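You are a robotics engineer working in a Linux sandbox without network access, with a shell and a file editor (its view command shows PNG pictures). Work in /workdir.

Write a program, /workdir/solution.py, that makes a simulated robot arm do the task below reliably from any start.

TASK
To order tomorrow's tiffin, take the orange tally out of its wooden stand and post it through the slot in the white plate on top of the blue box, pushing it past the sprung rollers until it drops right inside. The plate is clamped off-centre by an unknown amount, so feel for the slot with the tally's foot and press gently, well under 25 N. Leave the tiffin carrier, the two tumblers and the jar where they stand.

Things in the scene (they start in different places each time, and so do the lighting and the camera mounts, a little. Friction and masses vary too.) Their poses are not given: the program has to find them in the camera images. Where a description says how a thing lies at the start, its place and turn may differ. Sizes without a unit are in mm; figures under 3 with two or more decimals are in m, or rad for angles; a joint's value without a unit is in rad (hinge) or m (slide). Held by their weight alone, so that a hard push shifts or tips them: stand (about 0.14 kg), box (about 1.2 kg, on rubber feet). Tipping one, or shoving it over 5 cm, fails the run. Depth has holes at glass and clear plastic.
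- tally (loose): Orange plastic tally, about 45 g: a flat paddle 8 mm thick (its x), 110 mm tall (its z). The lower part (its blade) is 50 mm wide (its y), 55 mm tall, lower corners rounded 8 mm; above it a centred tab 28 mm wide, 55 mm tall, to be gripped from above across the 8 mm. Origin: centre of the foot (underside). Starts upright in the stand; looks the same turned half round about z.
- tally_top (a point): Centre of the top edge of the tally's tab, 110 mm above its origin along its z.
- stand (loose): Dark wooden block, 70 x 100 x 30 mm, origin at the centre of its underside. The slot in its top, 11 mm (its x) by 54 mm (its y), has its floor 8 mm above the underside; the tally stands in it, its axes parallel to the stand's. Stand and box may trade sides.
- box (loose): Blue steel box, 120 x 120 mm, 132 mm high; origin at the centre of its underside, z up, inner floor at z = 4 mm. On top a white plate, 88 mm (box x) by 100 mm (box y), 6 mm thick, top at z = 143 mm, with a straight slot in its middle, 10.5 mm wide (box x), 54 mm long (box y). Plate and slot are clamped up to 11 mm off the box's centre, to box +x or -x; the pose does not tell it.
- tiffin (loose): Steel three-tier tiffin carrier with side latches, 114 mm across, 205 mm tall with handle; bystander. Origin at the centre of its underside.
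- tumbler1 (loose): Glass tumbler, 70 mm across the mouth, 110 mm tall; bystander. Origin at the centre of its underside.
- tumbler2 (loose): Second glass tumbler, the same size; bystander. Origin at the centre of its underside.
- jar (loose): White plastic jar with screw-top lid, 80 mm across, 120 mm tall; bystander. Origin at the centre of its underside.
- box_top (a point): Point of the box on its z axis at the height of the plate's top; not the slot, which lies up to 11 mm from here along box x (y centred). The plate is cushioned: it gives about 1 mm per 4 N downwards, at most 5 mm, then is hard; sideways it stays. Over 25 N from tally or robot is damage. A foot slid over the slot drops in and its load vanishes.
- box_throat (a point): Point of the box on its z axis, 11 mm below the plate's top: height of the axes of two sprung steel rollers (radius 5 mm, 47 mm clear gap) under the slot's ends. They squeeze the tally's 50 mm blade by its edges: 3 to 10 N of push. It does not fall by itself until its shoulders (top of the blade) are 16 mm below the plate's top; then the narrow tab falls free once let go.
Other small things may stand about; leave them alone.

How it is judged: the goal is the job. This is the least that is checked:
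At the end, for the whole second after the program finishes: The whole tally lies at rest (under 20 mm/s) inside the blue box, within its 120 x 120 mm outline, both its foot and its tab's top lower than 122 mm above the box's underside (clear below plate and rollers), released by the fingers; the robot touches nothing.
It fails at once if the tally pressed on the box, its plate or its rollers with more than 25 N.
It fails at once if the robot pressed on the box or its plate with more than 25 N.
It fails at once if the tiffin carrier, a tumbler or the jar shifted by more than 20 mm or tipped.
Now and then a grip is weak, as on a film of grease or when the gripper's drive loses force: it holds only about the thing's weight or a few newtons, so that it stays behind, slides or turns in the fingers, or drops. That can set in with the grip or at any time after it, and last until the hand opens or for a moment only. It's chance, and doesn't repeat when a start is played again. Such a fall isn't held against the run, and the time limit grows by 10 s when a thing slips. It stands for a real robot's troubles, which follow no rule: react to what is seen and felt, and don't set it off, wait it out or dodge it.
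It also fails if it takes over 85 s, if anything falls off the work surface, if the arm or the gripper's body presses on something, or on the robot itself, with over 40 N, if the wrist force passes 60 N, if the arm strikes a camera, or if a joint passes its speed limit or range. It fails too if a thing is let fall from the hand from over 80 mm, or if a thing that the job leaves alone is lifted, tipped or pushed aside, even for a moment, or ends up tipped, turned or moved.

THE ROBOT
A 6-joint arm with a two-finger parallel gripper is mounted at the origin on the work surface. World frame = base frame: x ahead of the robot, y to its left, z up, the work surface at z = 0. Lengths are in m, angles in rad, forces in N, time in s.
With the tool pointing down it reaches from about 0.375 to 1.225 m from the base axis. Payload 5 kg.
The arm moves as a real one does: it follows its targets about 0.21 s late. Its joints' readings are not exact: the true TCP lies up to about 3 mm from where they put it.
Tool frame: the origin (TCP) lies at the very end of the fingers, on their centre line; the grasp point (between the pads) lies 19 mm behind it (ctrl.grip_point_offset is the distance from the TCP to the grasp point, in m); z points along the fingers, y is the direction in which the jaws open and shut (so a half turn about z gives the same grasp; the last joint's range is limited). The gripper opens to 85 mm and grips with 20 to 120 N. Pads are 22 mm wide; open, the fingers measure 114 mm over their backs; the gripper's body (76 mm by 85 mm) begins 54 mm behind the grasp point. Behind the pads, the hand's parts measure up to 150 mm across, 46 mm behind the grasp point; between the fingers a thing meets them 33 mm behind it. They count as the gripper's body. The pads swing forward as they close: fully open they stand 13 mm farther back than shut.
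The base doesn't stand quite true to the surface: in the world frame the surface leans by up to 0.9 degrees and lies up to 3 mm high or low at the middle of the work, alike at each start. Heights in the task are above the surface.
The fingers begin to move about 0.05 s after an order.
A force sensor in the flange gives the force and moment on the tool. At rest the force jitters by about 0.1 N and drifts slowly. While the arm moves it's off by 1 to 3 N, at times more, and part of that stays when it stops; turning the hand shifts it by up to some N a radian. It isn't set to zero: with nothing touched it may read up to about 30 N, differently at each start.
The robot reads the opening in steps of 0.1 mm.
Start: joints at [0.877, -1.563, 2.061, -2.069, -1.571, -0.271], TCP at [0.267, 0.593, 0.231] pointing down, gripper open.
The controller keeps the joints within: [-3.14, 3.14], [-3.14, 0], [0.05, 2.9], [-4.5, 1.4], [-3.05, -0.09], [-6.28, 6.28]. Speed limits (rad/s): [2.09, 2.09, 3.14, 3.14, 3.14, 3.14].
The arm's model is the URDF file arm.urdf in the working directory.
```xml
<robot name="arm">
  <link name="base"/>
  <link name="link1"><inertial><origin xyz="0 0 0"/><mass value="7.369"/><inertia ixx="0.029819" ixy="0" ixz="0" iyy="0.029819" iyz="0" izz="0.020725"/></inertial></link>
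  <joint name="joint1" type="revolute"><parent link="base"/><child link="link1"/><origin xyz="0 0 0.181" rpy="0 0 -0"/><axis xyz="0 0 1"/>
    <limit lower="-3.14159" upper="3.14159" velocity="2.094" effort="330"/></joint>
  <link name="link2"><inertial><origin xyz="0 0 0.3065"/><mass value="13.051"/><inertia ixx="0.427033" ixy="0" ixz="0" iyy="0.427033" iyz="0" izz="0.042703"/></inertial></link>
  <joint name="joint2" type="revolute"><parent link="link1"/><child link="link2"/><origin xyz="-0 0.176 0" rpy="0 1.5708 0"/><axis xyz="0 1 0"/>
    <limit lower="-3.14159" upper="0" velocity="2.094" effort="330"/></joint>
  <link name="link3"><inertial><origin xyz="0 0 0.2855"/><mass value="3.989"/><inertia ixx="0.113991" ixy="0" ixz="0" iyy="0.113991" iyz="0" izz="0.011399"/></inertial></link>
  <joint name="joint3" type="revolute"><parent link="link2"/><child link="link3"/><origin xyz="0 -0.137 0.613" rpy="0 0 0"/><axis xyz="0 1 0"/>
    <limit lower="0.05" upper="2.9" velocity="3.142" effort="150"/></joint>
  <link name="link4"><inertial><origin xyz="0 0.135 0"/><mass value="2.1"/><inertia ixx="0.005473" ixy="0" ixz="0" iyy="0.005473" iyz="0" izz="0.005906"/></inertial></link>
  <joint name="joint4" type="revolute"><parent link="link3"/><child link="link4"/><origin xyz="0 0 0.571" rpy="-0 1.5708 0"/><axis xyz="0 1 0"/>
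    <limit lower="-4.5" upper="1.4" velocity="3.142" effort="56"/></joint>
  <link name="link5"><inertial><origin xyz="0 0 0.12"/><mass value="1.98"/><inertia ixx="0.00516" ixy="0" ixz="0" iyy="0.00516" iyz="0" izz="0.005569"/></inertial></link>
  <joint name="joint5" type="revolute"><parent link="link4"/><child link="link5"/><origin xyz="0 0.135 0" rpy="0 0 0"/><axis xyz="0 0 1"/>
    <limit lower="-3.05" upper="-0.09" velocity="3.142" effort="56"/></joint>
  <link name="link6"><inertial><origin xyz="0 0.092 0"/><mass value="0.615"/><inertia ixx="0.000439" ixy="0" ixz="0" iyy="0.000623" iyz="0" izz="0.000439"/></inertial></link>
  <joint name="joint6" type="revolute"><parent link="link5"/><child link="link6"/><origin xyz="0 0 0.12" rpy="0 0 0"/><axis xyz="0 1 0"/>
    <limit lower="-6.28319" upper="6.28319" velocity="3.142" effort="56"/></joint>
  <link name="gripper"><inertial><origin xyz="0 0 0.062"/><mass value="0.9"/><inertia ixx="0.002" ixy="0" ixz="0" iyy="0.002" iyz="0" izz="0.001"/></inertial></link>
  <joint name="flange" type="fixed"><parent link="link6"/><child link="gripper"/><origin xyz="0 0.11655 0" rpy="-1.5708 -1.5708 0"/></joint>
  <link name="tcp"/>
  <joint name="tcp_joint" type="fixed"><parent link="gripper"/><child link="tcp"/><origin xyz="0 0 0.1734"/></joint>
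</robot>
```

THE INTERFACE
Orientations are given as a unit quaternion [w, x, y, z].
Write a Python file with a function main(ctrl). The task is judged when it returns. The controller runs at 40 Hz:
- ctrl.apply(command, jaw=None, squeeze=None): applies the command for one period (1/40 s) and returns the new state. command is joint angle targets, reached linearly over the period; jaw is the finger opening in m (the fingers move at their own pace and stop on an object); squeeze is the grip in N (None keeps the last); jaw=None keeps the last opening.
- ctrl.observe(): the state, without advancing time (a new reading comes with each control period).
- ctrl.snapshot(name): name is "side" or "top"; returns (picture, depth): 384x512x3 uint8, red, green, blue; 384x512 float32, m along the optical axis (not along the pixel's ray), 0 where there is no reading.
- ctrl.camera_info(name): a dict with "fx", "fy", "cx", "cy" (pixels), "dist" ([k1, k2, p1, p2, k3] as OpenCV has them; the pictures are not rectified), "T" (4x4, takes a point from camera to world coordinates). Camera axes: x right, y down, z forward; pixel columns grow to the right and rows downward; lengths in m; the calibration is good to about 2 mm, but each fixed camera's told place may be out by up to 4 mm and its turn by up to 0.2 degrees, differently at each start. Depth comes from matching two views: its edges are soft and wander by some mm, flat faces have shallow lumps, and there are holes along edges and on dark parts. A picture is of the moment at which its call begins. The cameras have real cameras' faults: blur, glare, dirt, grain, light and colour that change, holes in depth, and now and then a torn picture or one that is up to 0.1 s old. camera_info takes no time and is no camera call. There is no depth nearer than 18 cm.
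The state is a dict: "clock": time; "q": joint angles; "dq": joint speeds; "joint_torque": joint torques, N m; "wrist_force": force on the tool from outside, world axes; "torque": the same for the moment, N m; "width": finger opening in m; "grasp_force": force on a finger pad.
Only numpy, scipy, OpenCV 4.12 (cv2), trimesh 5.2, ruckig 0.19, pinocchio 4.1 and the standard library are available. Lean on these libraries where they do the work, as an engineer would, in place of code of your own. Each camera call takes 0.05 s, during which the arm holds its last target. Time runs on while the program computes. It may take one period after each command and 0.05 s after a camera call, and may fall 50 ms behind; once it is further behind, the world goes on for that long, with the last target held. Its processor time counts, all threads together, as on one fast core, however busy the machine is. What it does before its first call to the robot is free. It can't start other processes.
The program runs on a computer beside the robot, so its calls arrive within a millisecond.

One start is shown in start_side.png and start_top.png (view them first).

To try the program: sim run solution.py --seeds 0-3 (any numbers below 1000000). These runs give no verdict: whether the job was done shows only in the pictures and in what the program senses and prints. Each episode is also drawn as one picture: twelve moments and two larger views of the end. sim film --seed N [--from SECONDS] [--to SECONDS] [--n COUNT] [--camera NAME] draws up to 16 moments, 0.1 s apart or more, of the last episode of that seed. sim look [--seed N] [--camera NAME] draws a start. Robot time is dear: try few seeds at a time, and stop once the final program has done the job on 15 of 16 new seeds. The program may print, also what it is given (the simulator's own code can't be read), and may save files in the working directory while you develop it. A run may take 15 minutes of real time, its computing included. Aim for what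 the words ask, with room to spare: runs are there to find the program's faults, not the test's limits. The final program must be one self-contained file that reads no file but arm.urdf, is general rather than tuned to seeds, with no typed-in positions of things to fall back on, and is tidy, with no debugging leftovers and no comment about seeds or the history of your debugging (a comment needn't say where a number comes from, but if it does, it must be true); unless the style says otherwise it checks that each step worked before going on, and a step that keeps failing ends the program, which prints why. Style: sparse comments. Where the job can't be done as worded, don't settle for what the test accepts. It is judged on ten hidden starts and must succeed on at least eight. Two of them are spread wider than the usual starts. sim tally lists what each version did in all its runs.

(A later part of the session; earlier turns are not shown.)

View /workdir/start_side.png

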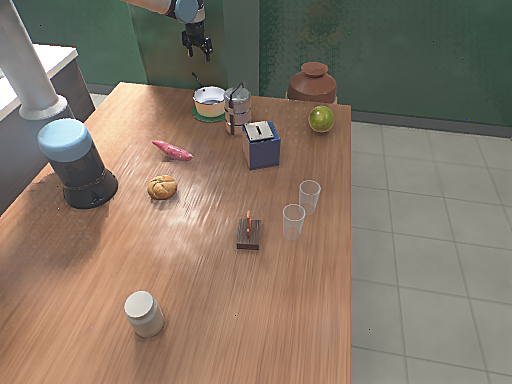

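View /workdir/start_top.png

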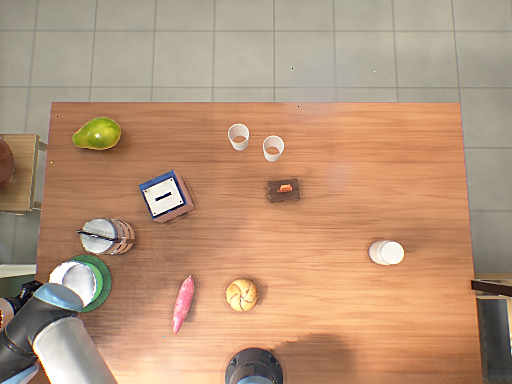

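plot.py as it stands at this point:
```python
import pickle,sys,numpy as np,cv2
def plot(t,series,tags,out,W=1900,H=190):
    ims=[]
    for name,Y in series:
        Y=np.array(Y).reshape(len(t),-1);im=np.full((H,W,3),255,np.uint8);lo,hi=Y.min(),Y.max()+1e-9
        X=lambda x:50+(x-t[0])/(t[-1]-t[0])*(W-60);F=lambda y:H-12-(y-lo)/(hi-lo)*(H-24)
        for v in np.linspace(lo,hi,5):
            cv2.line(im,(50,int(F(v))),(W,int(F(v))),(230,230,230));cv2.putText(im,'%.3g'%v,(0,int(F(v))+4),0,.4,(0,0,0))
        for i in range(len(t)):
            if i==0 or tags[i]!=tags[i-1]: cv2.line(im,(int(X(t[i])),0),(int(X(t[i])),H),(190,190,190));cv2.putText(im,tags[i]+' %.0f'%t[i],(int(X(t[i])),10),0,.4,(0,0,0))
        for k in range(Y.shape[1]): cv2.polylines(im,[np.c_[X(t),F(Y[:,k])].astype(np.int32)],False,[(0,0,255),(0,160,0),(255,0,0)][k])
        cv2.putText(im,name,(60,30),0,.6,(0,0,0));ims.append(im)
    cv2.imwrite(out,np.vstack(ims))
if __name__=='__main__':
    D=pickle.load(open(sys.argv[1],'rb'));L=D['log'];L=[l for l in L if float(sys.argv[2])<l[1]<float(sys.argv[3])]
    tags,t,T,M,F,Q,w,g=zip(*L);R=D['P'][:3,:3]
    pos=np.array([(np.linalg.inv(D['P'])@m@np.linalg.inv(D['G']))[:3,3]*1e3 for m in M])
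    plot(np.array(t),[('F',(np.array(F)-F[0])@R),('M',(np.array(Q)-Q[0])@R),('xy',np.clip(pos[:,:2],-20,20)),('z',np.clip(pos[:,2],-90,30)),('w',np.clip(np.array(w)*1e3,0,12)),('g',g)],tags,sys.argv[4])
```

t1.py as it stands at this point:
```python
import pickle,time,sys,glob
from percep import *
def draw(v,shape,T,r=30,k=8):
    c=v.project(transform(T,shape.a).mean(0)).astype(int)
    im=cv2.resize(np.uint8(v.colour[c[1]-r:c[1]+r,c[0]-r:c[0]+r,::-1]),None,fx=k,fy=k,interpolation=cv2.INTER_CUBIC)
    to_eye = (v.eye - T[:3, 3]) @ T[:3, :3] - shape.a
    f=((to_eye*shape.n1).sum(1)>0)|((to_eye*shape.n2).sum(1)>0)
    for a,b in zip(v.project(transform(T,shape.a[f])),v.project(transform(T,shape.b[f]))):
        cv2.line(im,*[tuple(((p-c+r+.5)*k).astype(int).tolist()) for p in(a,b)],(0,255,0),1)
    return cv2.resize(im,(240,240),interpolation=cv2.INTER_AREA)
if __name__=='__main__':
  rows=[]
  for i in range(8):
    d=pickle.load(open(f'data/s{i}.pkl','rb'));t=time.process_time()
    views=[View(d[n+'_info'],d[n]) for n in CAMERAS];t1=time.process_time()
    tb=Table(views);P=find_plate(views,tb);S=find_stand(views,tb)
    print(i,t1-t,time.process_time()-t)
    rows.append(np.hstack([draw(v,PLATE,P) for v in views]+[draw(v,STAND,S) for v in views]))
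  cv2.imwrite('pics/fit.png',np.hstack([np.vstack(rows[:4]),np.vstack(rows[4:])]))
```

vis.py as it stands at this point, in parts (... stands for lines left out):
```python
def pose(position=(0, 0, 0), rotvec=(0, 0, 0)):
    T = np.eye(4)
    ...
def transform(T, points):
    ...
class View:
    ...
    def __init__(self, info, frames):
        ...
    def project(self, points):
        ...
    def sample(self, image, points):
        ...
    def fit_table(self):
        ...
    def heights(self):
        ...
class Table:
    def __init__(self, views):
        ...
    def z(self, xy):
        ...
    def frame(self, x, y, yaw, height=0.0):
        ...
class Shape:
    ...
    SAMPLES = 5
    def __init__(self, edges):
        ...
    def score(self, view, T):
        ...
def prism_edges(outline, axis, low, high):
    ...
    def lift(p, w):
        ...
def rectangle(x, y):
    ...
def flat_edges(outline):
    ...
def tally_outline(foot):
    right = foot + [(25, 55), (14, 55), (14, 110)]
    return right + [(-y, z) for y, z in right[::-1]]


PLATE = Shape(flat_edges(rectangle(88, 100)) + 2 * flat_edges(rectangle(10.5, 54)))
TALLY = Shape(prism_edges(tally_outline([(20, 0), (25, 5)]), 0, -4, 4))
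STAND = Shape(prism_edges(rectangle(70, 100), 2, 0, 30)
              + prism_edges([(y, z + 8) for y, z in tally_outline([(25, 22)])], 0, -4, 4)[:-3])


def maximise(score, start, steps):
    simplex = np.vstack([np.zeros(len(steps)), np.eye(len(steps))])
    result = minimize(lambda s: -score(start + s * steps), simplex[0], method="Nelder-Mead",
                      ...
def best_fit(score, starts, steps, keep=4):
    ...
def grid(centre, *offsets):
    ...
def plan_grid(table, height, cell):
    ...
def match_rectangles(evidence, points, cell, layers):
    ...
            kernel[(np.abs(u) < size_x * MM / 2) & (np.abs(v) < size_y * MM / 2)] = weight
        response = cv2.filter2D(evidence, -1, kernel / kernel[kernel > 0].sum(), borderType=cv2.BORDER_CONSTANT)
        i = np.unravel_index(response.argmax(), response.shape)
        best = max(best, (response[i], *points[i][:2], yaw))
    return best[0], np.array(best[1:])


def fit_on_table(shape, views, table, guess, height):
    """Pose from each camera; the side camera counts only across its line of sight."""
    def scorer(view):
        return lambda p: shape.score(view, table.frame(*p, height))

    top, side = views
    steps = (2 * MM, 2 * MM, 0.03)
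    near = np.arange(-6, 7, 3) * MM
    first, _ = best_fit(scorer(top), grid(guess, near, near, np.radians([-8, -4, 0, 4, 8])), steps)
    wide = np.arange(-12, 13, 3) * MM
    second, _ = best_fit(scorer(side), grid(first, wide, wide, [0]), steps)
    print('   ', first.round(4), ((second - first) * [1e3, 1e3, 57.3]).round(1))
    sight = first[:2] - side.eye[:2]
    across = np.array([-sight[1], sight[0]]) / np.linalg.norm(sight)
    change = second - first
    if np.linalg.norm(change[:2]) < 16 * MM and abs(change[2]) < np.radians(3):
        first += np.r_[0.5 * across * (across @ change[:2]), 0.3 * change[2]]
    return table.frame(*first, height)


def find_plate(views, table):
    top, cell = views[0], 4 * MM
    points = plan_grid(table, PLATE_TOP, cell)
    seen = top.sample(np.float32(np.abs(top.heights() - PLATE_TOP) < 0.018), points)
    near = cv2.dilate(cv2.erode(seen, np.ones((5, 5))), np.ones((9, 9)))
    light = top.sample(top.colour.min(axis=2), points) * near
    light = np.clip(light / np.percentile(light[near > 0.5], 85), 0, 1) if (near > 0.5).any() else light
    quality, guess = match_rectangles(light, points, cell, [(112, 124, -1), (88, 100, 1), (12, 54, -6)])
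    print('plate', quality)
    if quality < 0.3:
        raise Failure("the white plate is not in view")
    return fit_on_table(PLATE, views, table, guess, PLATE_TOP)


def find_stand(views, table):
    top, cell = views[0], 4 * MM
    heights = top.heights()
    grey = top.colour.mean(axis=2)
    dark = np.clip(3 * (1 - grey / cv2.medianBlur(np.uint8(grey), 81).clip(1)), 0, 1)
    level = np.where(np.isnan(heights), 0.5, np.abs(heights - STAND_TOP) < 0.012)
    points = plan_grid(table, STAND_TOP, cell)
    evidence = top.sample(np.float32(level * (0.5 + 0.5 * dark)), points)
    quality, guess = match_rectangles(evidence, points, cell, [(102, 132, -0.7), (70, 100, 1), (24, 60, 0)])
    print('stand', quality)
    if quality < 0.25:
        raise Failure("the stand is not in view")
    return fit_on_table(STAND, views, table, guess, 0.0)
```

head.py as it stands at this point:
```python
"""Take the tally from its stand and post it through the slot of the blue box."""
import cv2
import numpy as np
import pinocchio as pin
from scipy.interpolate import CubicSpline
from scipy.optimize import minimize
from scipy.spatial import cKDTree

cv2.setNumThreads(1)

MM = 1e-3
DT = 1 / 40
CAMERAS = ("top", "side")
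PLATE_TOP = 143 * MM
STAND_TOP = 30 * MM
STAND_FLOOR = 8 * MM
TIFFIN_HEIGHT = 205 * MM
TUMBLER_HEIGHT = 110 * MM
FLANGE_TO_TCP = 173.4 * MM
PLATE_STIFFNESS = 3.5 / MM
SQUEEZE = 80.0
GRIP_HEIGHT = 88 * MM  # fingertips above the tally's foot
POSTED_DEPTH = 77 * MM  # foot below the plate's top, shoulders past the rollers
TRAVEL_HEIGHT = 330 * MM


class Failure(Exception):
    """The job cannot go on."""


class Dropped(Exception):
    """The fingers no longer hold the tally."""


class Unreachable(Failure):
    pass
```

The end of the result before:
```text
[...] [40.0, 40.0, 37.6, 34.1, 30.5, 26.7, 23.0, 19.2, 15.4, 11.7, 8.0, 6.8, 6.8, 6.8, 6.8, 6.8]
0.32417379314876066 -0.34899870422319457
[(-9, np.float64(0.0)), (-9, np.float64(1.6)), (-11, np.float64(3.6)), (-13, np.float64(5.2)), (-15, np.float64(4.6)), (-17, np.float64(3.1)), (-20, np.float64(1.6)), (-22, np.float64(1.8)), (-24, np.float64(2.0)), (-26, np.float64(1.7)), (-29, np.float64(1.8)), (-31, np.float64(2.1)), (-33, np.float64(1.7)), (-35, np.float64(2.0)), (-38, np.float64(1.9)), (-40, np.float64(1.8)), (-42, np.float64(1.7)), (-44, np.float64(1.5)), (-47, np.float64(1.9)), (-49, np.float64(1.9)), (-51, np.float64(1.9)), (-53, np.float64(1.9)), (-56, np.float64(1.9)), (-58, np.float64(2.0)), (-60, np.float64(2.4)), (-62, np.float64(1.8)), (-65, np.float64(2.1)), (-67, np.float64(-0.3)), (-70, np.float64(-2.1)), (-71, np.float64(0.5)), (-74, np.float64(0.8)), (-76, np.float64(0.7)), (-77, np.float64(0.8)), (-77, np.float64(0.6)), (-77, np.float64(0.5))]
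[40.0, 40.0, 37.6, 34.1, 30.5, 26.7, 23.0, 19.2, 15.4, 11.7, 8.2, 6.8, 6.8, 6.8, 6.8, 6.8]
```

```bash
cd /workdir; python3 - <<'E'
s=open('vis.py').read()
a=s.index('def fit_on_table');b=s.index('def find_plate')
s=s[:a]+'''def fit_on_table(shape, views, table, guess, height):
    """Best pose, and the pose as the side camera alone sees it."""
    def scorer(view):
        return lambda p: shape.score(view, table.frame(*p, height))

    top, side = views
    steps = (2 * MM, 2 * MM, 0.03)
    near, wide = np.arange(-6, 7, 3) * MM, np.arange(-15, 16, 3) * MM
    best, _ = best_fit(scorer(top), grid(guess, near, near, np.radians([-8, -4, 0, 4, 8])), steps)
    other, _ = best_fit(scorer(side), grid(best, wide, wide, [0]), steps)
    # The side camera is trusted only across its line of sight.
    sight = best[:2] - side.eye[:2]
    across = np.array([-sight[1], sight[0]]) / np.linalg.norm(sight)
    change = other - best
    if abs(across @ change[:2]) < 10 * MM and abs(change[2]) < np.radians(3.5):
        best = best + np.r_[0.5 * across * (across @ change[:2]), 0.3 * change[2]]
    return table.frame(*best, height), table.frame(*other[:2], best[2], height)


'''+s[b:]
s=s.replace("    print('plate', quality)\n","").replace("    print('stand', quality)\n","")
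s=s.replace("guess, 0.0)","guess, 0.0)[0]").replace("quality < 0.3:","quality < 0.2:")
s=s.replace("STAND = Shape(",'''FOOT = Shape([e for e in prism_edges([(20, 0), (25, 5), (25, 50), (-25, 50), (-25, 5), (-20, 0)], 0, -4, 4)
              if min(e[0][2], e[1][2]) < 50])
STAND = Shape(''')
s+='''

def find_foot(view, plate, expected):
    """Where on the plate the held tally's foot stands."""
    def score(p):
        return FOOT.score(view, plate @ pose((p[0], p[1], 0))) * (1 - 0.1 * ((p[1] - expected[1]) / (20 * MM)) ** 2)

    starts = grid(expected[:2], np.arange(-8, 9, 2) * MM, np.arange(-21, 22, 3) * MM)
    return best_fit(score, starts, (1.5 * MM, 2 * MM))[0]
'''
open('vis.py','w').write(s)
E
cat > ctl.py <<'E'


class Arm:
    def __init__(self, ctrl):
        self.ctrl = ctrl
        self.model = pin.buildModelFromUrdf("arm.urdf")
        self.data = self.model.createData()
        self.tcp = self.model.getFrameId("tcp")
        self.low = np.array([-3.14, -3.14, 0.05, -4.5, -3.05, -6.28]) + 0.05
        self.high = np.array([3.14, 0.0, 2.9, 1.4, -0.09, 6.28]) - 0.05
        self.state = ctrl.observe()
        self.q = np.array(self.state["q"])
        self.readings = [self.raw_wrench()] * 10
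        self.zero = self.raw_wrench()

    def fk(self, q):
        pin.framesForwardKinematics(self.model, self.data, q)
        return self.data.oMf[self.tcp].homogeneous.copy()

    def ik(self, T, q):
        for _ in range(15):
            error = pin.log6(pin.SE3(np.linalg.inv(self.fk(q)) @ T)).vector
            if np.linalg.norm(error) < 1e-6:
                if np.all((self.low < q) & (q < self.high)):
                    return q
                break
            q = q + np.linalg.solve(pin.computeFrameJacobian(self.model, self.data, q, self.tcp), error)
        raise Unreachable(f"the arm cannot reach {T[:3, 3].round(3)}")

    @property
    def target(self):
        return self.fk(self.q)

    @property
    def actual(self):
        return self.fk(np.array(self.state["q"]))

    @property
    def holding(self):
        return self.state["width"] > 4 * MM

    @property
    def weak(self):
        return self.state["grasp_force"] < 0.2 * SQUEEZE

    def raw_wrench(self):
        return np.r_[self.state["wrist_force"], self.state["torque"]]

    def step(self, T=None, jaw=None):
        if T is not None:
            self.q = self.ik(T, self.q)
        self.state = self.ctrl.apply(self.q, jaw=jaw, squeeze=SQUEEZE)
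        self.readings = self.readings[1:] + [self.raw_wrench()]

    def wait(self, seconds, jaw=None):
        for _ in range(round(seconds / DT)):
            self.step(jaw=jaw)

    def tare(self):
        self.wait(0.6)
        self.zero = np.mean(self.readings, axis=0)

    def force(self, point):
        """Force from a contact at the point; across the lever, the moment gives it with less noise."""
        wrench = np.mean(self.readings[-3:], axis=0) - self.zero
        lever = point - transform(self.actual, np.array([0, 0, -SENSOR_TO_TCP]))
        return (lever * (lever @ wrench[:3]) + np.cross(wrench[3:], lever)) / (lever @ lever)

    def plan(self, goal, q, spacing=0.02):
        """Joint path that swings the tool about the base axis to the goal."""
        start = self.fk(q)
        turn = pin.log3(goal[:3, :3] @ start[:3, :3].T)
        a, b = ([np.hypot(x, y), np.arctan2(y, x), z] for x, y, z in (start[:3, 3], goal[:3, 3]))
        extent = np.linalg.norm(goal[:3, 3] - start[:3, 3]) + 0.25 * np.linalg.norm(turn)
        path = [q]
        for s in np.linspace(0, 1, int(extent / spacing) + 3)[1:]:
            r, azimuth, z = np.array(a) * (1 - s) + np.array(b) * s
            T = pose(rotvec=turn * s) @ start
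            T[:3, 3] = r * np.cos(azimuth), r * np.sin(azimuth), z
            path.append(self.ik(T, path[-1]))
        return np.array(path)

    def follow(self, path, speed=0.4, jaw=None, stop=None):
        """Run along a joint path; False if the stop test ended it."""
        length = np.linalg.norm(self.fk(path[-1])[:3, 3] - self.fk(path[0])[:3, 3])
        swing = np.abs(np.diff(path, axis=0)).max(axis=0) * (len(path) - 1)
        duration = max(0.3, 1.5 * length / speed, np.sqrt(4 * length), np.sqrt(swing.max()),
                       (1.5 * swing / (0.55 * self.model.velocityLimit)).max())
        spline = CubicSpline(np.linspace(0, 1, len(path)), path)
        for s in np.linspace(0, 1, int(duration / DT) + 2)[1:]:
            self.q = spline(s * s * (3 - 2 * s))
            self.step(jaw=jaw)
            if stop and stop():
                self.q = np.array(self.state["q"])
                return False
        return True

    def move(self, goal, **options):
        return self.follow(self.plan(goal, self.q), **options)

    def move_guarded(self, goal, speed, limit):
        """Move, but halt on a force over the limit; True if the goal was reached."""
        return self.move(goal, speed=speed,
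                         stop=lambda: np.linalg.norm(self.force(self.actual[:3, 3])) > limit)

    def look(self, name, count=5):
        return View(self.ctrl.camera_info(name), [self.ctrl.snapshot(name) for _ in range(count)])


def at_height(T, z):
    return pose((0, 0, z - T[2, 3])) @ T


HALF_TURN = pose(rotvec=(0, 0, np.pi))
FACE_GRIP = pose((0, 0, GRIP_HEIGHT), np.array([1, 1, 0]) * np.pi / np.sqrt(2))


class Slot:
    """Work on the plate. Places are those of the tally's foot in the plate's frame."""
    STANDOFF = 22 * MM
    SWEEP = 8 * MM
    LOAD = 3.5

    def __init__(self, arm, plate, plate_in_side_view, grip):
        self.arm, self.plate, self.seen_plate, self.grip = arm, plate, plate_in_side_view, grip
        eye = np.array(arm.ctrl.camera_info("side")["T"])[:3, 3]
        self.side = np.sign((plate[:3, 3] - eye) @ plate[:3, 0])
        self.p = np.array([self.side * self.STANDOFF, 0, 30 * MM])
        self.level = 0.0

    def tool(self, p):
        return self.plate @ pose(p) @ self.grip

    def foot(self):
        return (np.linalg.inv(self.plate) @ self.arm.actual @ np.linalg.inv(self.grip))[:3, 3]

    def force(self):
        contact = transform(self.plate, np.r_[self.p[:2], 0])
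        return self.arm.force(contact) @ self.plate[:3, :3]

    def check_held(self):
        if not self.arm.holding:
            raise Dropped

    def go(self, x=None, y=None, z=None, speed=0.06):
        self.p = np.array([old if new is None else new for old, new in zip(self.p, (x, y, z))])
        self.arm.move(self.tool(self.p), speed=speed)

    def nudge(self, velocity):
        self.p = self.p + np.asarray(velocity) * DT
        self.arm.step(self.tool(self.p))

    def give_way(self, force, gain):
        """Sideways velocity that eases a sideways force."""
        excess = force[:2] - np.clip(force[:2], -0.4, 0.4)
        return np.clip(gain * excess, -4 * MM, 4 * MM)

    def touch(self, lowest):
        """Lower the foot until it bears on the plate and note the level; False if it never does."""
        self.arm.tare()
        while self.p[2] > lowest:
            self.check_held()
            self.nudge((0, 0, -11 * MM))
            load = self.force()[2]
            if load > 2.0:
                self.p[2] = self.foot()[2] + (load - self.LOAD) / PLATE_STIFFNESS
                self.nudge((0, 0, 0))
                self.arm.wait(0.55)
                load = self.force()[2]
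                if load > 1.5:
                    self.level = self.p[2] + load / PLATE_STIFFNESS
                    return True
        self.arm.wait(0.3)
        return False

    def sight_slot(self):
        """Place of the slot's centre, from where the side camera sees the foot stand."""
        seen = find_foot(self.arm.look("side"), self.seen_plate, self.p)
        self.check_held()
        return self.p[:2] - seen

    def reseat(self, y):
        """Stand the tally on the plate between barely open fingers and take a fresh grip at y."""
        arm = self.arm
        arm.wait(0.4, jaw=arm.state["width"] + 8 * MM)
        self.go(y=y, z=0.0)
        arm.wait(0.3)
        arm.wait(0.5, jaw=0.0)
        self.check_held()
        self.go(z=5 * MM)

    def stand_on_plate(self):
        """Rest the foot beside the slot in a sound grip; return the slot's place."""
        for _ in range(3):
            firm = self.touch(lowest=-11 * MM)
            slot = self.sight_slot()
            print(f"touch {firm} level {self.level / MM:.1f} slot {(slot / MM).round(1)} t {self.arm.state['clock']:.1f}")
            askew = abs(slot[1]) > 9 * MM
            if firm and not self.arm.weak and not askew and abs(self.level) < 8 * MM:
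                return slot
            print("The tally is not firmly seated in the fingers: gripping it afresh.")
            self.reseat(self.p[1] - slot[1] * askew)
            self.go(y=0.0)
        raise Failure("the tally will not stay firm in the fingers")

    def sweep(self, x, y):
        """Slide the loaded foot across the slot; True once it has dropped in and is centred."""
        self.go(z=self.level + 2 * MM)
        self.go(x + self.side * self.SWEEP, y)
        if not self.touch(lowest=self.level - 4 * MM):
            return self.feel_wall()
        loads = [self.force()[2]] * 20
        while self.side * (self.p[0] - x) > -self.SWEEP:
            self.check_held()
            if self.arm.weak:
                return False
            self.nudge((-self.side * 4.5 * MM, 0, 0))
            force = self.force()
            loads = loads[1:] + [force[2]]
            if force[2] < 0.5 * np.median(loads) or self.side * force[0] > 4.5:
                self.p[0] = self.foot()[0] - self.side * 0.6 * MM
                return self.feel_wall()
        return False

    def feel_wall(self):
        """Dip the foot, find the slot's far wall with it and back off to the middle."""
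        if not self.feed(depth=7 * MM, speed=5 * MM, limit=7.0, gain=2.5 * MM):
            return False
        self.arm.wait(0.3)
        start = self.p[0]
        while abs(self.p[0] - start) < 5 * MM:
            self.check_held()
            self.nudge((-self.side * 3 * MM, 0, 0))
            if self.side * self.force()[0] > 1.2:
                self.p[0] = self.foot()[0] + self.side * 1.4 * MM
                print(f"in slot at {(self.p / MM).round(1)} t {self.arm.state['clock']:.1f}")
                self.nudge((0, 0, 0))
                self.arm.wait(0.3)
                return True
        return False

    def feed(self, depth, speed, limit, gain):
        """Go down, giving way sideways and slowing as the load nears the limit; False if stuck."""
        bottom = self.level - depth
        heights = [np.inf] * round(2.5 / DT)
        while self.p[2] > bottom:
            self.check_held()
            force = self.force()
            pace = min(1, 1.2 * (1 - force[2] / limit)) * np.clip(1.5 - np.hypot(*force[:2]) / 2.5, 0, 1)
            self.nudge((*self.give_way(force, gain), -speed * max(pace, -0.3)))
            heights = heights[1:] + [self.p[2]]
            if heights[0] - heights[-1] < 0.7 * MM:
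                return False
        return True

    def enter(self):
        for shift in (0, 6 * MM, -6 * MM, 0):
            x, y = self.stand_on_plate()
            if self.sweep(x, y + shift):
                return
            print("The foot did not find the slot.")
            self.go(z=self.level + 3 * MM)
            self.go(self.side * self.STANDOFF, 0.0)
        raise Failure("the slot could not be found by feel")

    def close_softly(self):
        """Shut the fingers where the tab should be; True if it is there."""
        self.arm.tare()
        for jaw in np.r_[np.linspace(20 * MM, 0, 24), np.zeros(12)]:
            self.arm.step(jaw=jaw)
            self.nudge((*self.give_way(self.force(), 1.5 * MM), 0))
        return self.arm.holding

    def push_through(self):
        for _ in range(4):
            depth = min(POSTED_DEPTH, self.level + GRIP_HEIGHT - 6 * MM)
            if not self.feed(depth, speed=16 * MM, limit=15.0, gain=0.6 * MM):
                print("The tally is stuck in the slot.")
            self.arm.wait(0.3)
            print(f"pushed to {(self.p / MM).round(1)} {self.force().round(1)} t {self.arm.state['clock']:.1f}")
            self.arm.wait(0.3, jaw=24 * MM)
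            if not self.close_softly():
                return
            print("The tally is still between the rollers: gripping it higher.")
            self.arm.wait(0.3, jaw=24 * MM)
            self.go(z=min(self.p[2] + 20 * MM, -POSTED_DEPTH + 25 * MM))
            if not self.close_softly():
                raise Dropped
        raise Failure("the tally does not pass the rollers")


class Job:
    def __init__(self, ctrl):
        self.arm = arm = Arm(ctrl)
        arm.move(at_height(arm.target, TRAVEL_HEIGHT))
        arm.wait(0.4)
        self.park = arm.q
        self.views = [arm.look(name, 7) for name in CAMERAS]
        self.table = Table(self.views)
        self.plate, self.seen_plate = find_plate(self.views, self.table)
        self.stand = find_stand(self.views, self.table)

    def pick_upright(self, tally):
        arm = self.arm
        grip = max((FACE_GRIP, FACE_GRIP @ HALF_TURN), key=lambda g: (tally @ g)[:3, 1] @ arm.target[:3, 1])
        arm.move(at_height(tally @ grip, TRAVEL_HEIGHT), jaw=40 * MM)
        arm.move(tally @ pose((0, 0, 36 * MM)) @ grip)
        arm.tare()
        if not arm.move_guarded(tally @ grip, 0.05, 6.0):
            raise Dropped
        arm.wait(0.25)
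        arm.wait(0.6, jaw=0.0)
        arm.move(tally @ pose((0, 0, 30 * MM)) @ grip, speed=0.08)
        if not arm.holding:
            raise Dropped
        return grip

    def post(self, grip):
        arm = self.arm
        grip = max((grip, HALF_TURN @ grip), key=lambda g: (self.plate @ g)[:3, 1] @ arm.target[:3, 1])
        slot = Slot(arm, self.plate, self.seen_plate, grip)
        hover = slot.tool(slot.p)
        arm.move(at_height(arm.target, hover[2, 3] + 5 * MM))
        slot.check_held()
        arm.move(hover)
        slot.enter()
        slot.push_through()
        arm.move(at_height(arm.target, TRAVEL_HEIGHT), jaw=40 * MM)
        arm.wait(1.0)

    def run(self):
        arm = self.arm
        try:
            self.post(self.pick_upright(self.stand @ pose((0, 0, STAND_FLOOR))))
        except Dropped:
            print("dropped", arm.state['clock'])
            arm.wait(0.4, jaw=50 * MM)
            arm.move(at_height(arm.target, TRAVEL_HEIGHT))
            arm.follow(np.linspace(arm.q, self.park, 10))
            arm.wait(0.4)
            [arm.look(name, 7) for name in CAMERAS]


def main(ctrl):
    try:
        Job(ctrl).run()
    except Failure as reason:
        print(f"Stopped: {reason}.")
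E
sed -i 's/^FLANGE_TO_TCP = 173.4 \* MM/SENSOR_TO_TCP = 210 * MM/' head.py
cat > devtail.py <<'E'


import pickle as _pk, sys as _sys
class _Proxy:
    def __init__(s,c):
        s.c=c;s.log=[];s.snaps=[];s.fired=None;s.t_hold=None
        s.key=c.camera_info('top')['T'][0][3];s.r=np.random.default_rng(int(s.key*1e6))
        s.delay=s.r.uniform(*DROP) if DROP else None
    def __getattr__(s,n): return getattr(s.c,n)
    def snapshot(s,n):
        f=s.c.snapshot(n);s.snaps.append((n,len(s.log),f));return f
    def apply(s,q,jaw=None,squeeze=None):
        st=s.c.observe();t=st['clock']
        if s.t_hold is None and st['grasp_force']>30: s.t_hold=t
        if s.delay is not None and s.t_hold is not None and s.fired is None and t>s.t_hold+s.delay:
            s.fired=t;print('FORCED slip',t)
        if s.fired is not None and s.fired>0:
            jaw=.010
            if t>s.fired+DUR: jaw=0.;s.fired=-1
        st=s.c.apply(q,jaw=jaw,squeeze=squeeze)
        f=_sys._getframe(1)
        while f.f_code.co_name in('step','wait','follow','move','nudge','go','move_guarded'):f=f.f_back
        if s.log and st['grasp_force']<12 and s.log[-1][2]['grasp_force']>=12 and not (jaw or 0)>0 and s.jaw==0: print('WEAK at',round(t,2),f.f_code.co_name,round(st['width']*1e3,1))
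        if jaw is not None:s.jaw=jaw
        s.log.append((f.f_code.co_name,np.array(q),st));return st
_main=main
def main(ctrl):
    p=_Proxy(ctrl)
    try:_main(p)
    finally:
        name='data/%s_%.5f.pkl'%(NAME,p.key);print(name)
        _pk.dump(dict(log=p.log,snaps=p.snaps,info={n:ctrl.camera_info(n) for n in CAMERAS}),open(name,'wb'))
E
cat > mk.sh <<'E'
# usage: mk.sh NAME DROP DUR
cat head.py vis.py ctl.py > solution.py
(cat solution.py; echo "NAME='$1';DROP=${2:-None};DUR=${3:-0.4}"; cat devtail.py) > dev.py
E
sh mk.sh n; sim run dev.py --seeds 3-6
```

```text
seed 3: ran (32.42 s, 0.52 s of it while the program computed)
  peaks (forces smoothed over 0.04 s; joint_speed as a share of its limit): {'wrist_N': 4.93, 'joint_speed': 0.37}
  printed:
    touch True level -0.6 slot [-3.6 -0. ] t 14.8
    in slot at [-3.4 -0.  -7.7] t 21.5
    pushed to [ -3.4   0.3 -78. ] [0.  0.  0.2] t 26.6
    data/n_0.39573.pkl
seed 4: ran (34.02 s, 0.52 s of it while the program computed)
  peaks (forces smoothed over 0.04 s; joint_speed as a share of its limit): {'wrist_N': 4.67, 'joint_speed': 0.33}
  printed:
    touch True level 0.1 slot [ 0.3 -1.6] t 16.0
    in slot at [ 1.8 -1.6 -7. ] t 23.0
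    pushed to [  1.8  -2.1 -77.2] [ 0.  -0.1 -0. ] t 28.2
    data/n_0.37345.pkl
seed 5: ran (31.82 s, 0.77 s of it while the program computed)
  peaks (forces smoothed over 0.04 s; joint_speed as a share of its limit): {'wrist_N': 4.6, 'joint_speed': 0.39}
  printed:
    touch True level 1.0 slot [ 1.4 -1. ] t 14.1
    in slot at [ 0.3 -1.  -6. ] t 20.6
    pushed to [  0.3  -0.  -76.3] [ 0.  -0.1  0.6] t 26.0
    data/n_0.38186.pkl
seed 6: ran (34.38 s, 0.68 s of it while the program computed)
  peaks (forces smoothed over 0.04 s; joint_speed as a share of its limit): {'wrist_N': 4.37, 'joint_speed': 0.3}
  printed:
    WEAK at 11.18 post 7.9
    touch True level 5.5 slot [ 0.2 -4.5] t 16.0
    in slot at [-0.5 -2.8 -1.6] t 22.8
    pushed to [ -0.5  -0.8 -71.7] [ 0.1 -0.   0.4] t 28.5
    data/n_0.40989.pkl
seed 3 drawn, picture: /workdir/pics/film_15_3.png
seed 4 drawn, picture: /workdir/pics/film_15_4.png
seed 5 drawn, picture: /workdir/pics/film_15_5.png
seed 6 drawn, picture: /workdir/pics/film_15_6.png
4 run
```

View /workdir/pics/film_15_6.png

```bash
cd /workdir; cat > pl2.py <<'E'
import pickle,sys,numpy as np
from plot import plot
import solution as S
class C:
    def observe(s): return dict(q=np.zeros(6),wrist_force=np.zeros(3),torque=np.zeros(3))
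arm=S.Arm(C())
if __name__=='__main__':
    D=pickle.load(open(sys.argv[1],'rb'));L=[l for l in D['log'] if float(sys.argv[2])<l[2]['clock']<float(sys.argv[3])]
    g=lambda k:np.array([l[2][k] for l in L]);P=np.array([arm.fk(q)[:3,3] for q in g('q')])*1e3
    plot(g('clock'),[('F',g('wrist_force')-g('wrist_force')[0]),('M',g('torque')-g('torque')[0]),('xy',P[:,:2]-P[-1,:2]),('z',P[:,2]),('w',np.clip(g('width')*1e3,0,30)),('g',g('grasp_force'))],[l[0][:7] for l in L],sys.argv[4])
E
python3 pl2.py data/n_0.40989.pkl 6 33 pics/a.png
```

View /workdir/pics/a.png

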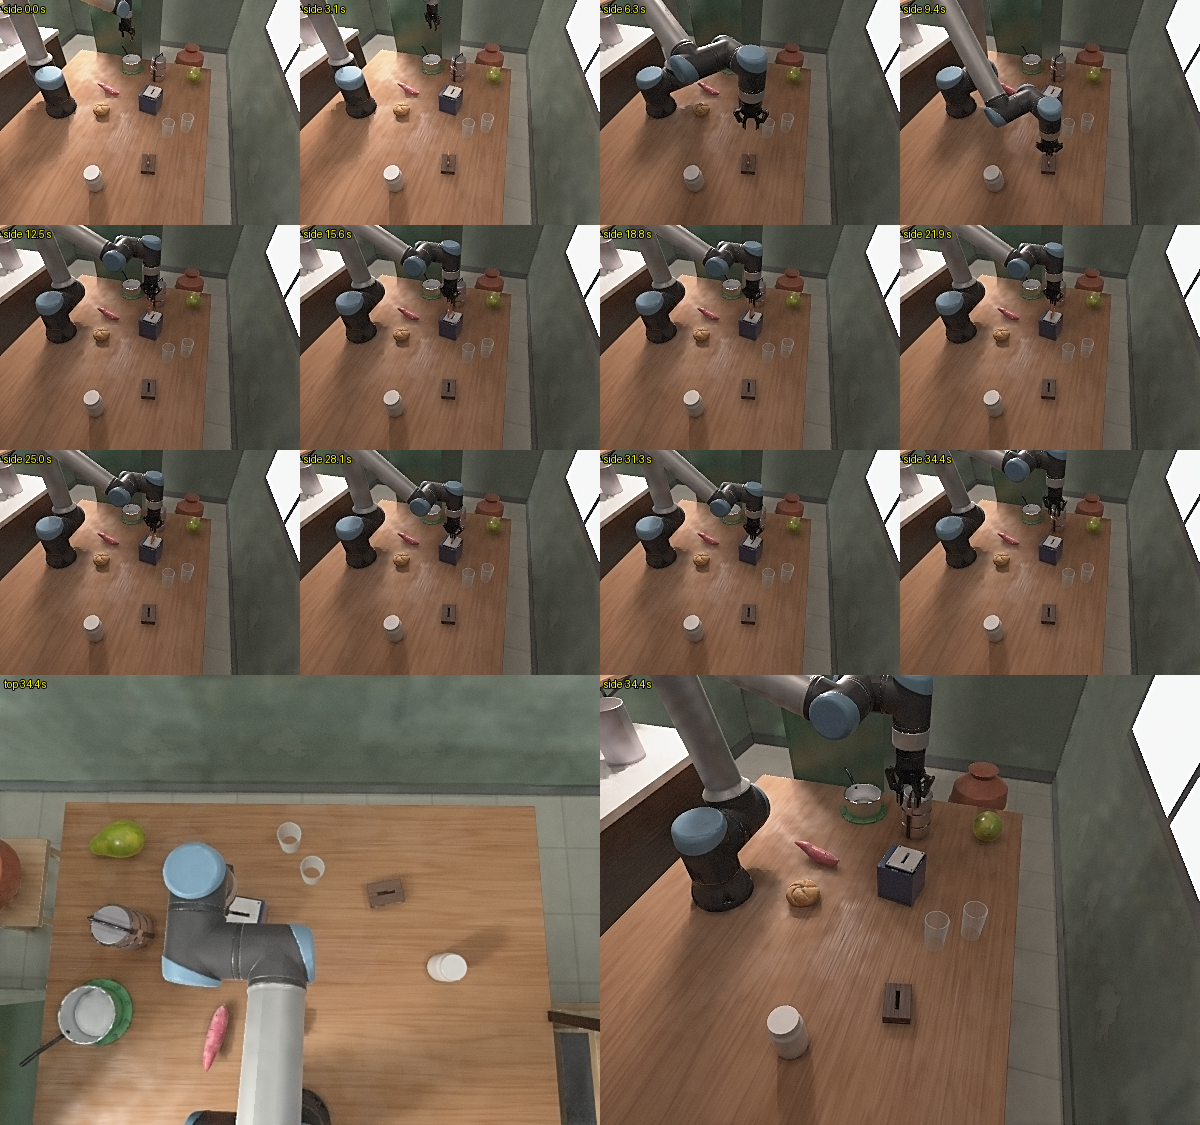

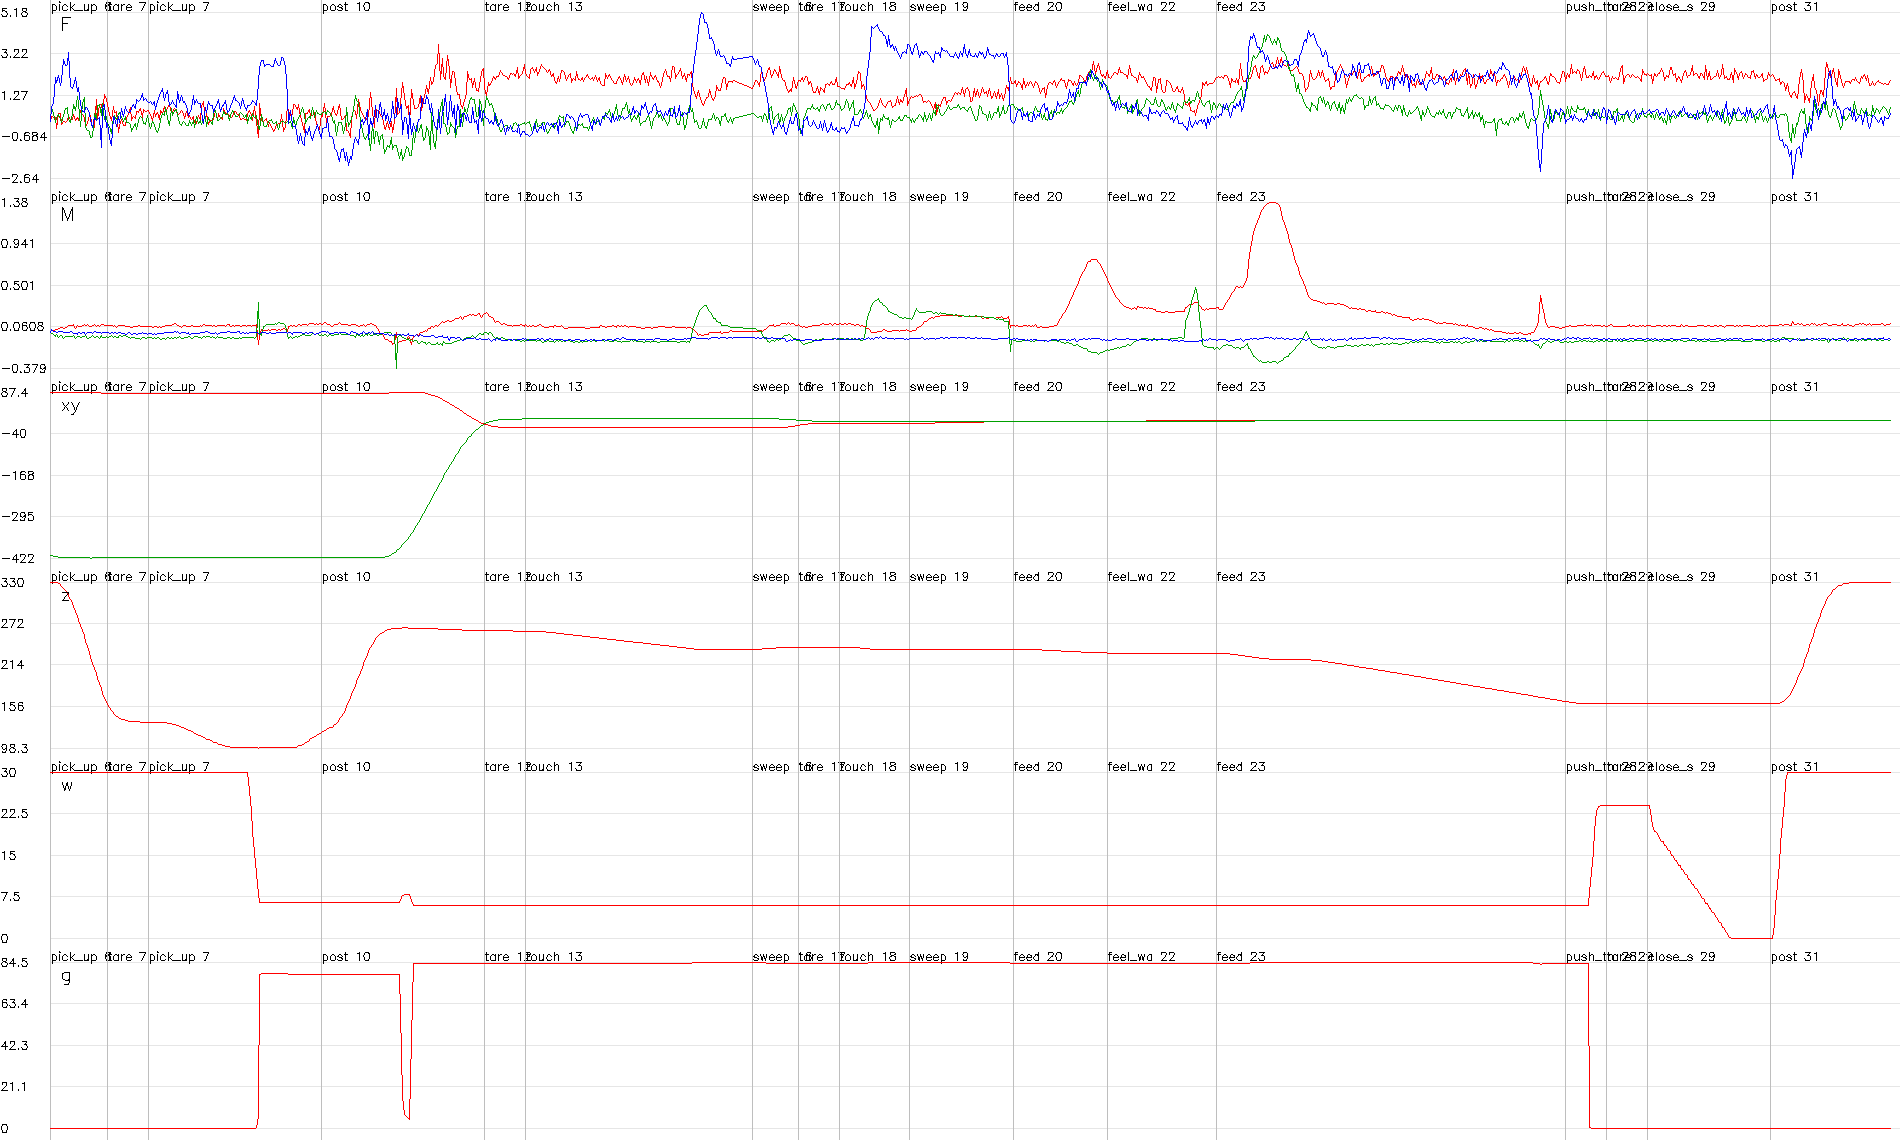

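```bash
cd /workdir; sh mk.sh d "(1.2,4.2)"; sim run dev.py --seeds 8-13 | grep -v peaks
cat > rp.py <<'E'
import pickle,numpy as np,cv2,itertools
import solution as S
from pl2 import arm
from t1 import draw
def load(f):
    D=pickle.load(open(f,'rb'));V=[]
    for (n,i),g in itertools.groupby(D['snaps'],key=lambda s:s[:2]):
        v=S.View(D['info'][n],[s[2] for s in g]);v.i=i;v.n=n;V.append(v)
    return D,V
E
cat > t3.py <<'E'
from rp import *
import glob
ims=[]
for f in sorted(glob.glob('data/n_*')):
    D,V=load(f);tb=S.Table(V[:2]);P,Ps=S.find_plate(V[:2],tb);v=V[2]
    T=arm.fk(D['log'][v.i-1][2]['q']);p=(np.linalg.inv(P)@T@np.linalg.inv(S.FACE_GRIP))[:3,3]
    ft=S.find_foot(v,Ps,p);print(f,(p[:2]-ft)*1e3)
    ims.append(np.vstack([draw(v,S.FOOT,Ps@S.pose((*ft,0)),20),draw(v,S.PLATE,Ps,20)]))
cv2.imwrite('pics/a.png',cv2.resize(np.hstack(ims),None,fx=2,fy=2))
E
python3 t3.py
```

View /workdir/pics/a.png

```text
seed 8: ran (16.39 s, 0.47 s of it while the program computed)
  printed:
    FORCED slip 9.5917
    dropped 11.6417
    data/d_0.40387.pkl
seed 9: ran (17.9 s, 0.42 s of it while the program computed)
  printed:
    FORCED slip 10.85
    dropped 11.4
    data/d_0.38087.pkl
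seed 10: ran (18.47 s, 0.32 s of it while the program computed)
  printed:
    FORCED slip 12.7417
    dropped 13.2917
    data/d_0.40835.pkl
seed 11: ran (17.65 s, 0.38 s of it while the program computed)
  printed:
    FORCED slip 9.875
    dropped 13.225
    data/d_0.37975.pkl
seed 12: ran (17.43 s, 0.51 s of it while the program computed)
  printed:
    FORCED slip 10.8833
    dropped 11.4333
    data/d_0.39253.pkl
seed 13: ran (16.86 s, 0.36 s of it while the program computed)
  printed:
    FORCED slip 8.3083
    dropped 10.5333
    data/d_0.40607.pkl
seed 8 drawn, picture: /workdir/pics/film_21_8.png
seed 9 drawn, picture: /workdir/pics/film_21_9.png
seed 10 drawn, picture: /workdir/pics/film_21_10.png
seed 11 drawn, picture: /workdir/pics/film_21_11.png
seed 12 drawn, picture: /workdir/pics/film_21_12.png
seed 13 drawn, picture: /workdir/pics/film_21_13.png
6 run
data/n_0.37345.pkl [ 0.35536194 -1.21540833]
data/n_0.38186.pkl [ 1.48251343 -0.88543701]
data/n_0.39573.pkl [-3.36101055 -0.1148262 ]
data/n_0.40989.pkl [ 0.34043217 -4.50436783]
```

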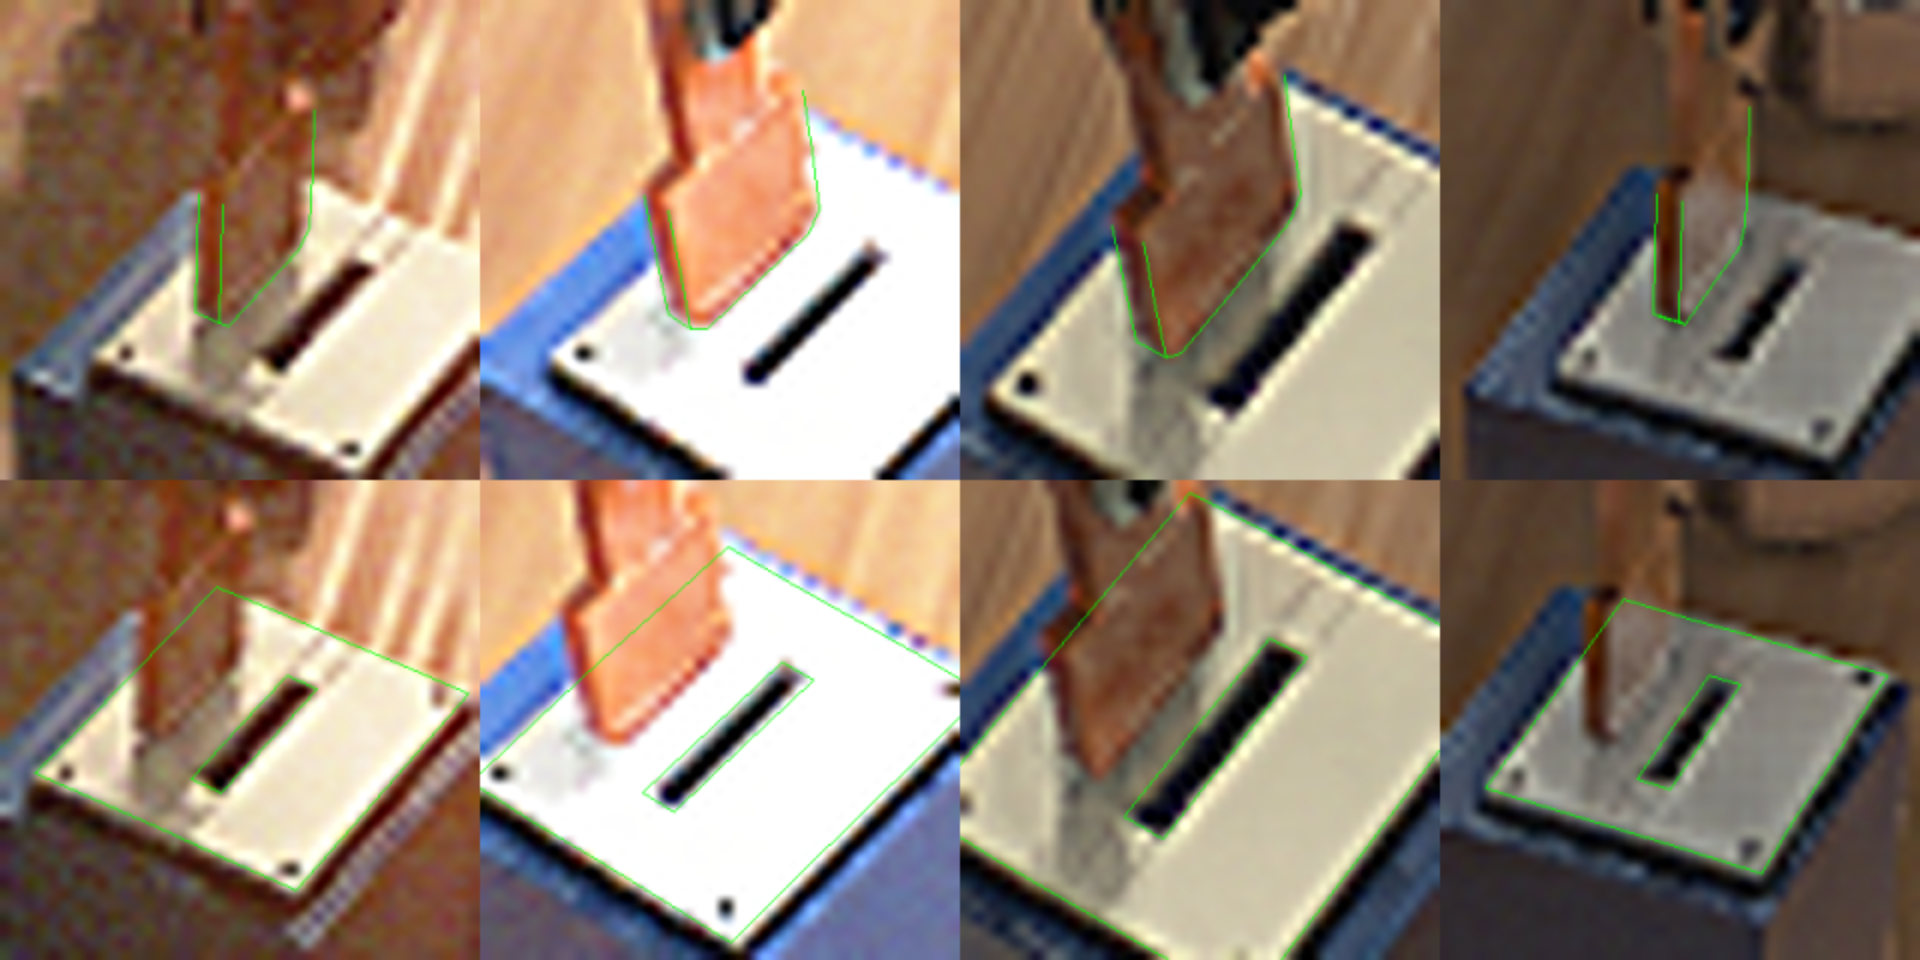

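```bash
cd /workdir; cat > t4.py <<'E'
from rp import *
import glob
rows=[]
for f in sorted(glob.glob('data/d_*')):
    D,V=load(f);a,b=V[0],V[-2]
    dh=np.nan_to_num(b.heights()-a.heights())
    la,lb=[np.log(cv2.GaussianBlur(v.colour,(0,0),.8)+10) for v in(a,b)];d=lb-la
    d-=cv2.medianBlur(np.uint8(np.clip(d*100+128,0,255)),61)/100-1.28
    sl=np.s_[110:330,80:420]
    rows.append(np.hstack([np.uint8(b.colour[sl][...,::-1]),np.uint8(np.clip(d[sl][...,::-1]*200+128,0,255)),cv2.applyColorMap(np.uint8(np.clip(dh[sl]/.016*128+128,0,255)),cv2.COLORMAP_TURBO),np.uint8(V[-1].colour[90:310,60:400,::-1])]))
cv2.imwrite('pics/a.png',np.vstack(rows))
E
python3 t4.py
```

View /workdir/pics/a.png

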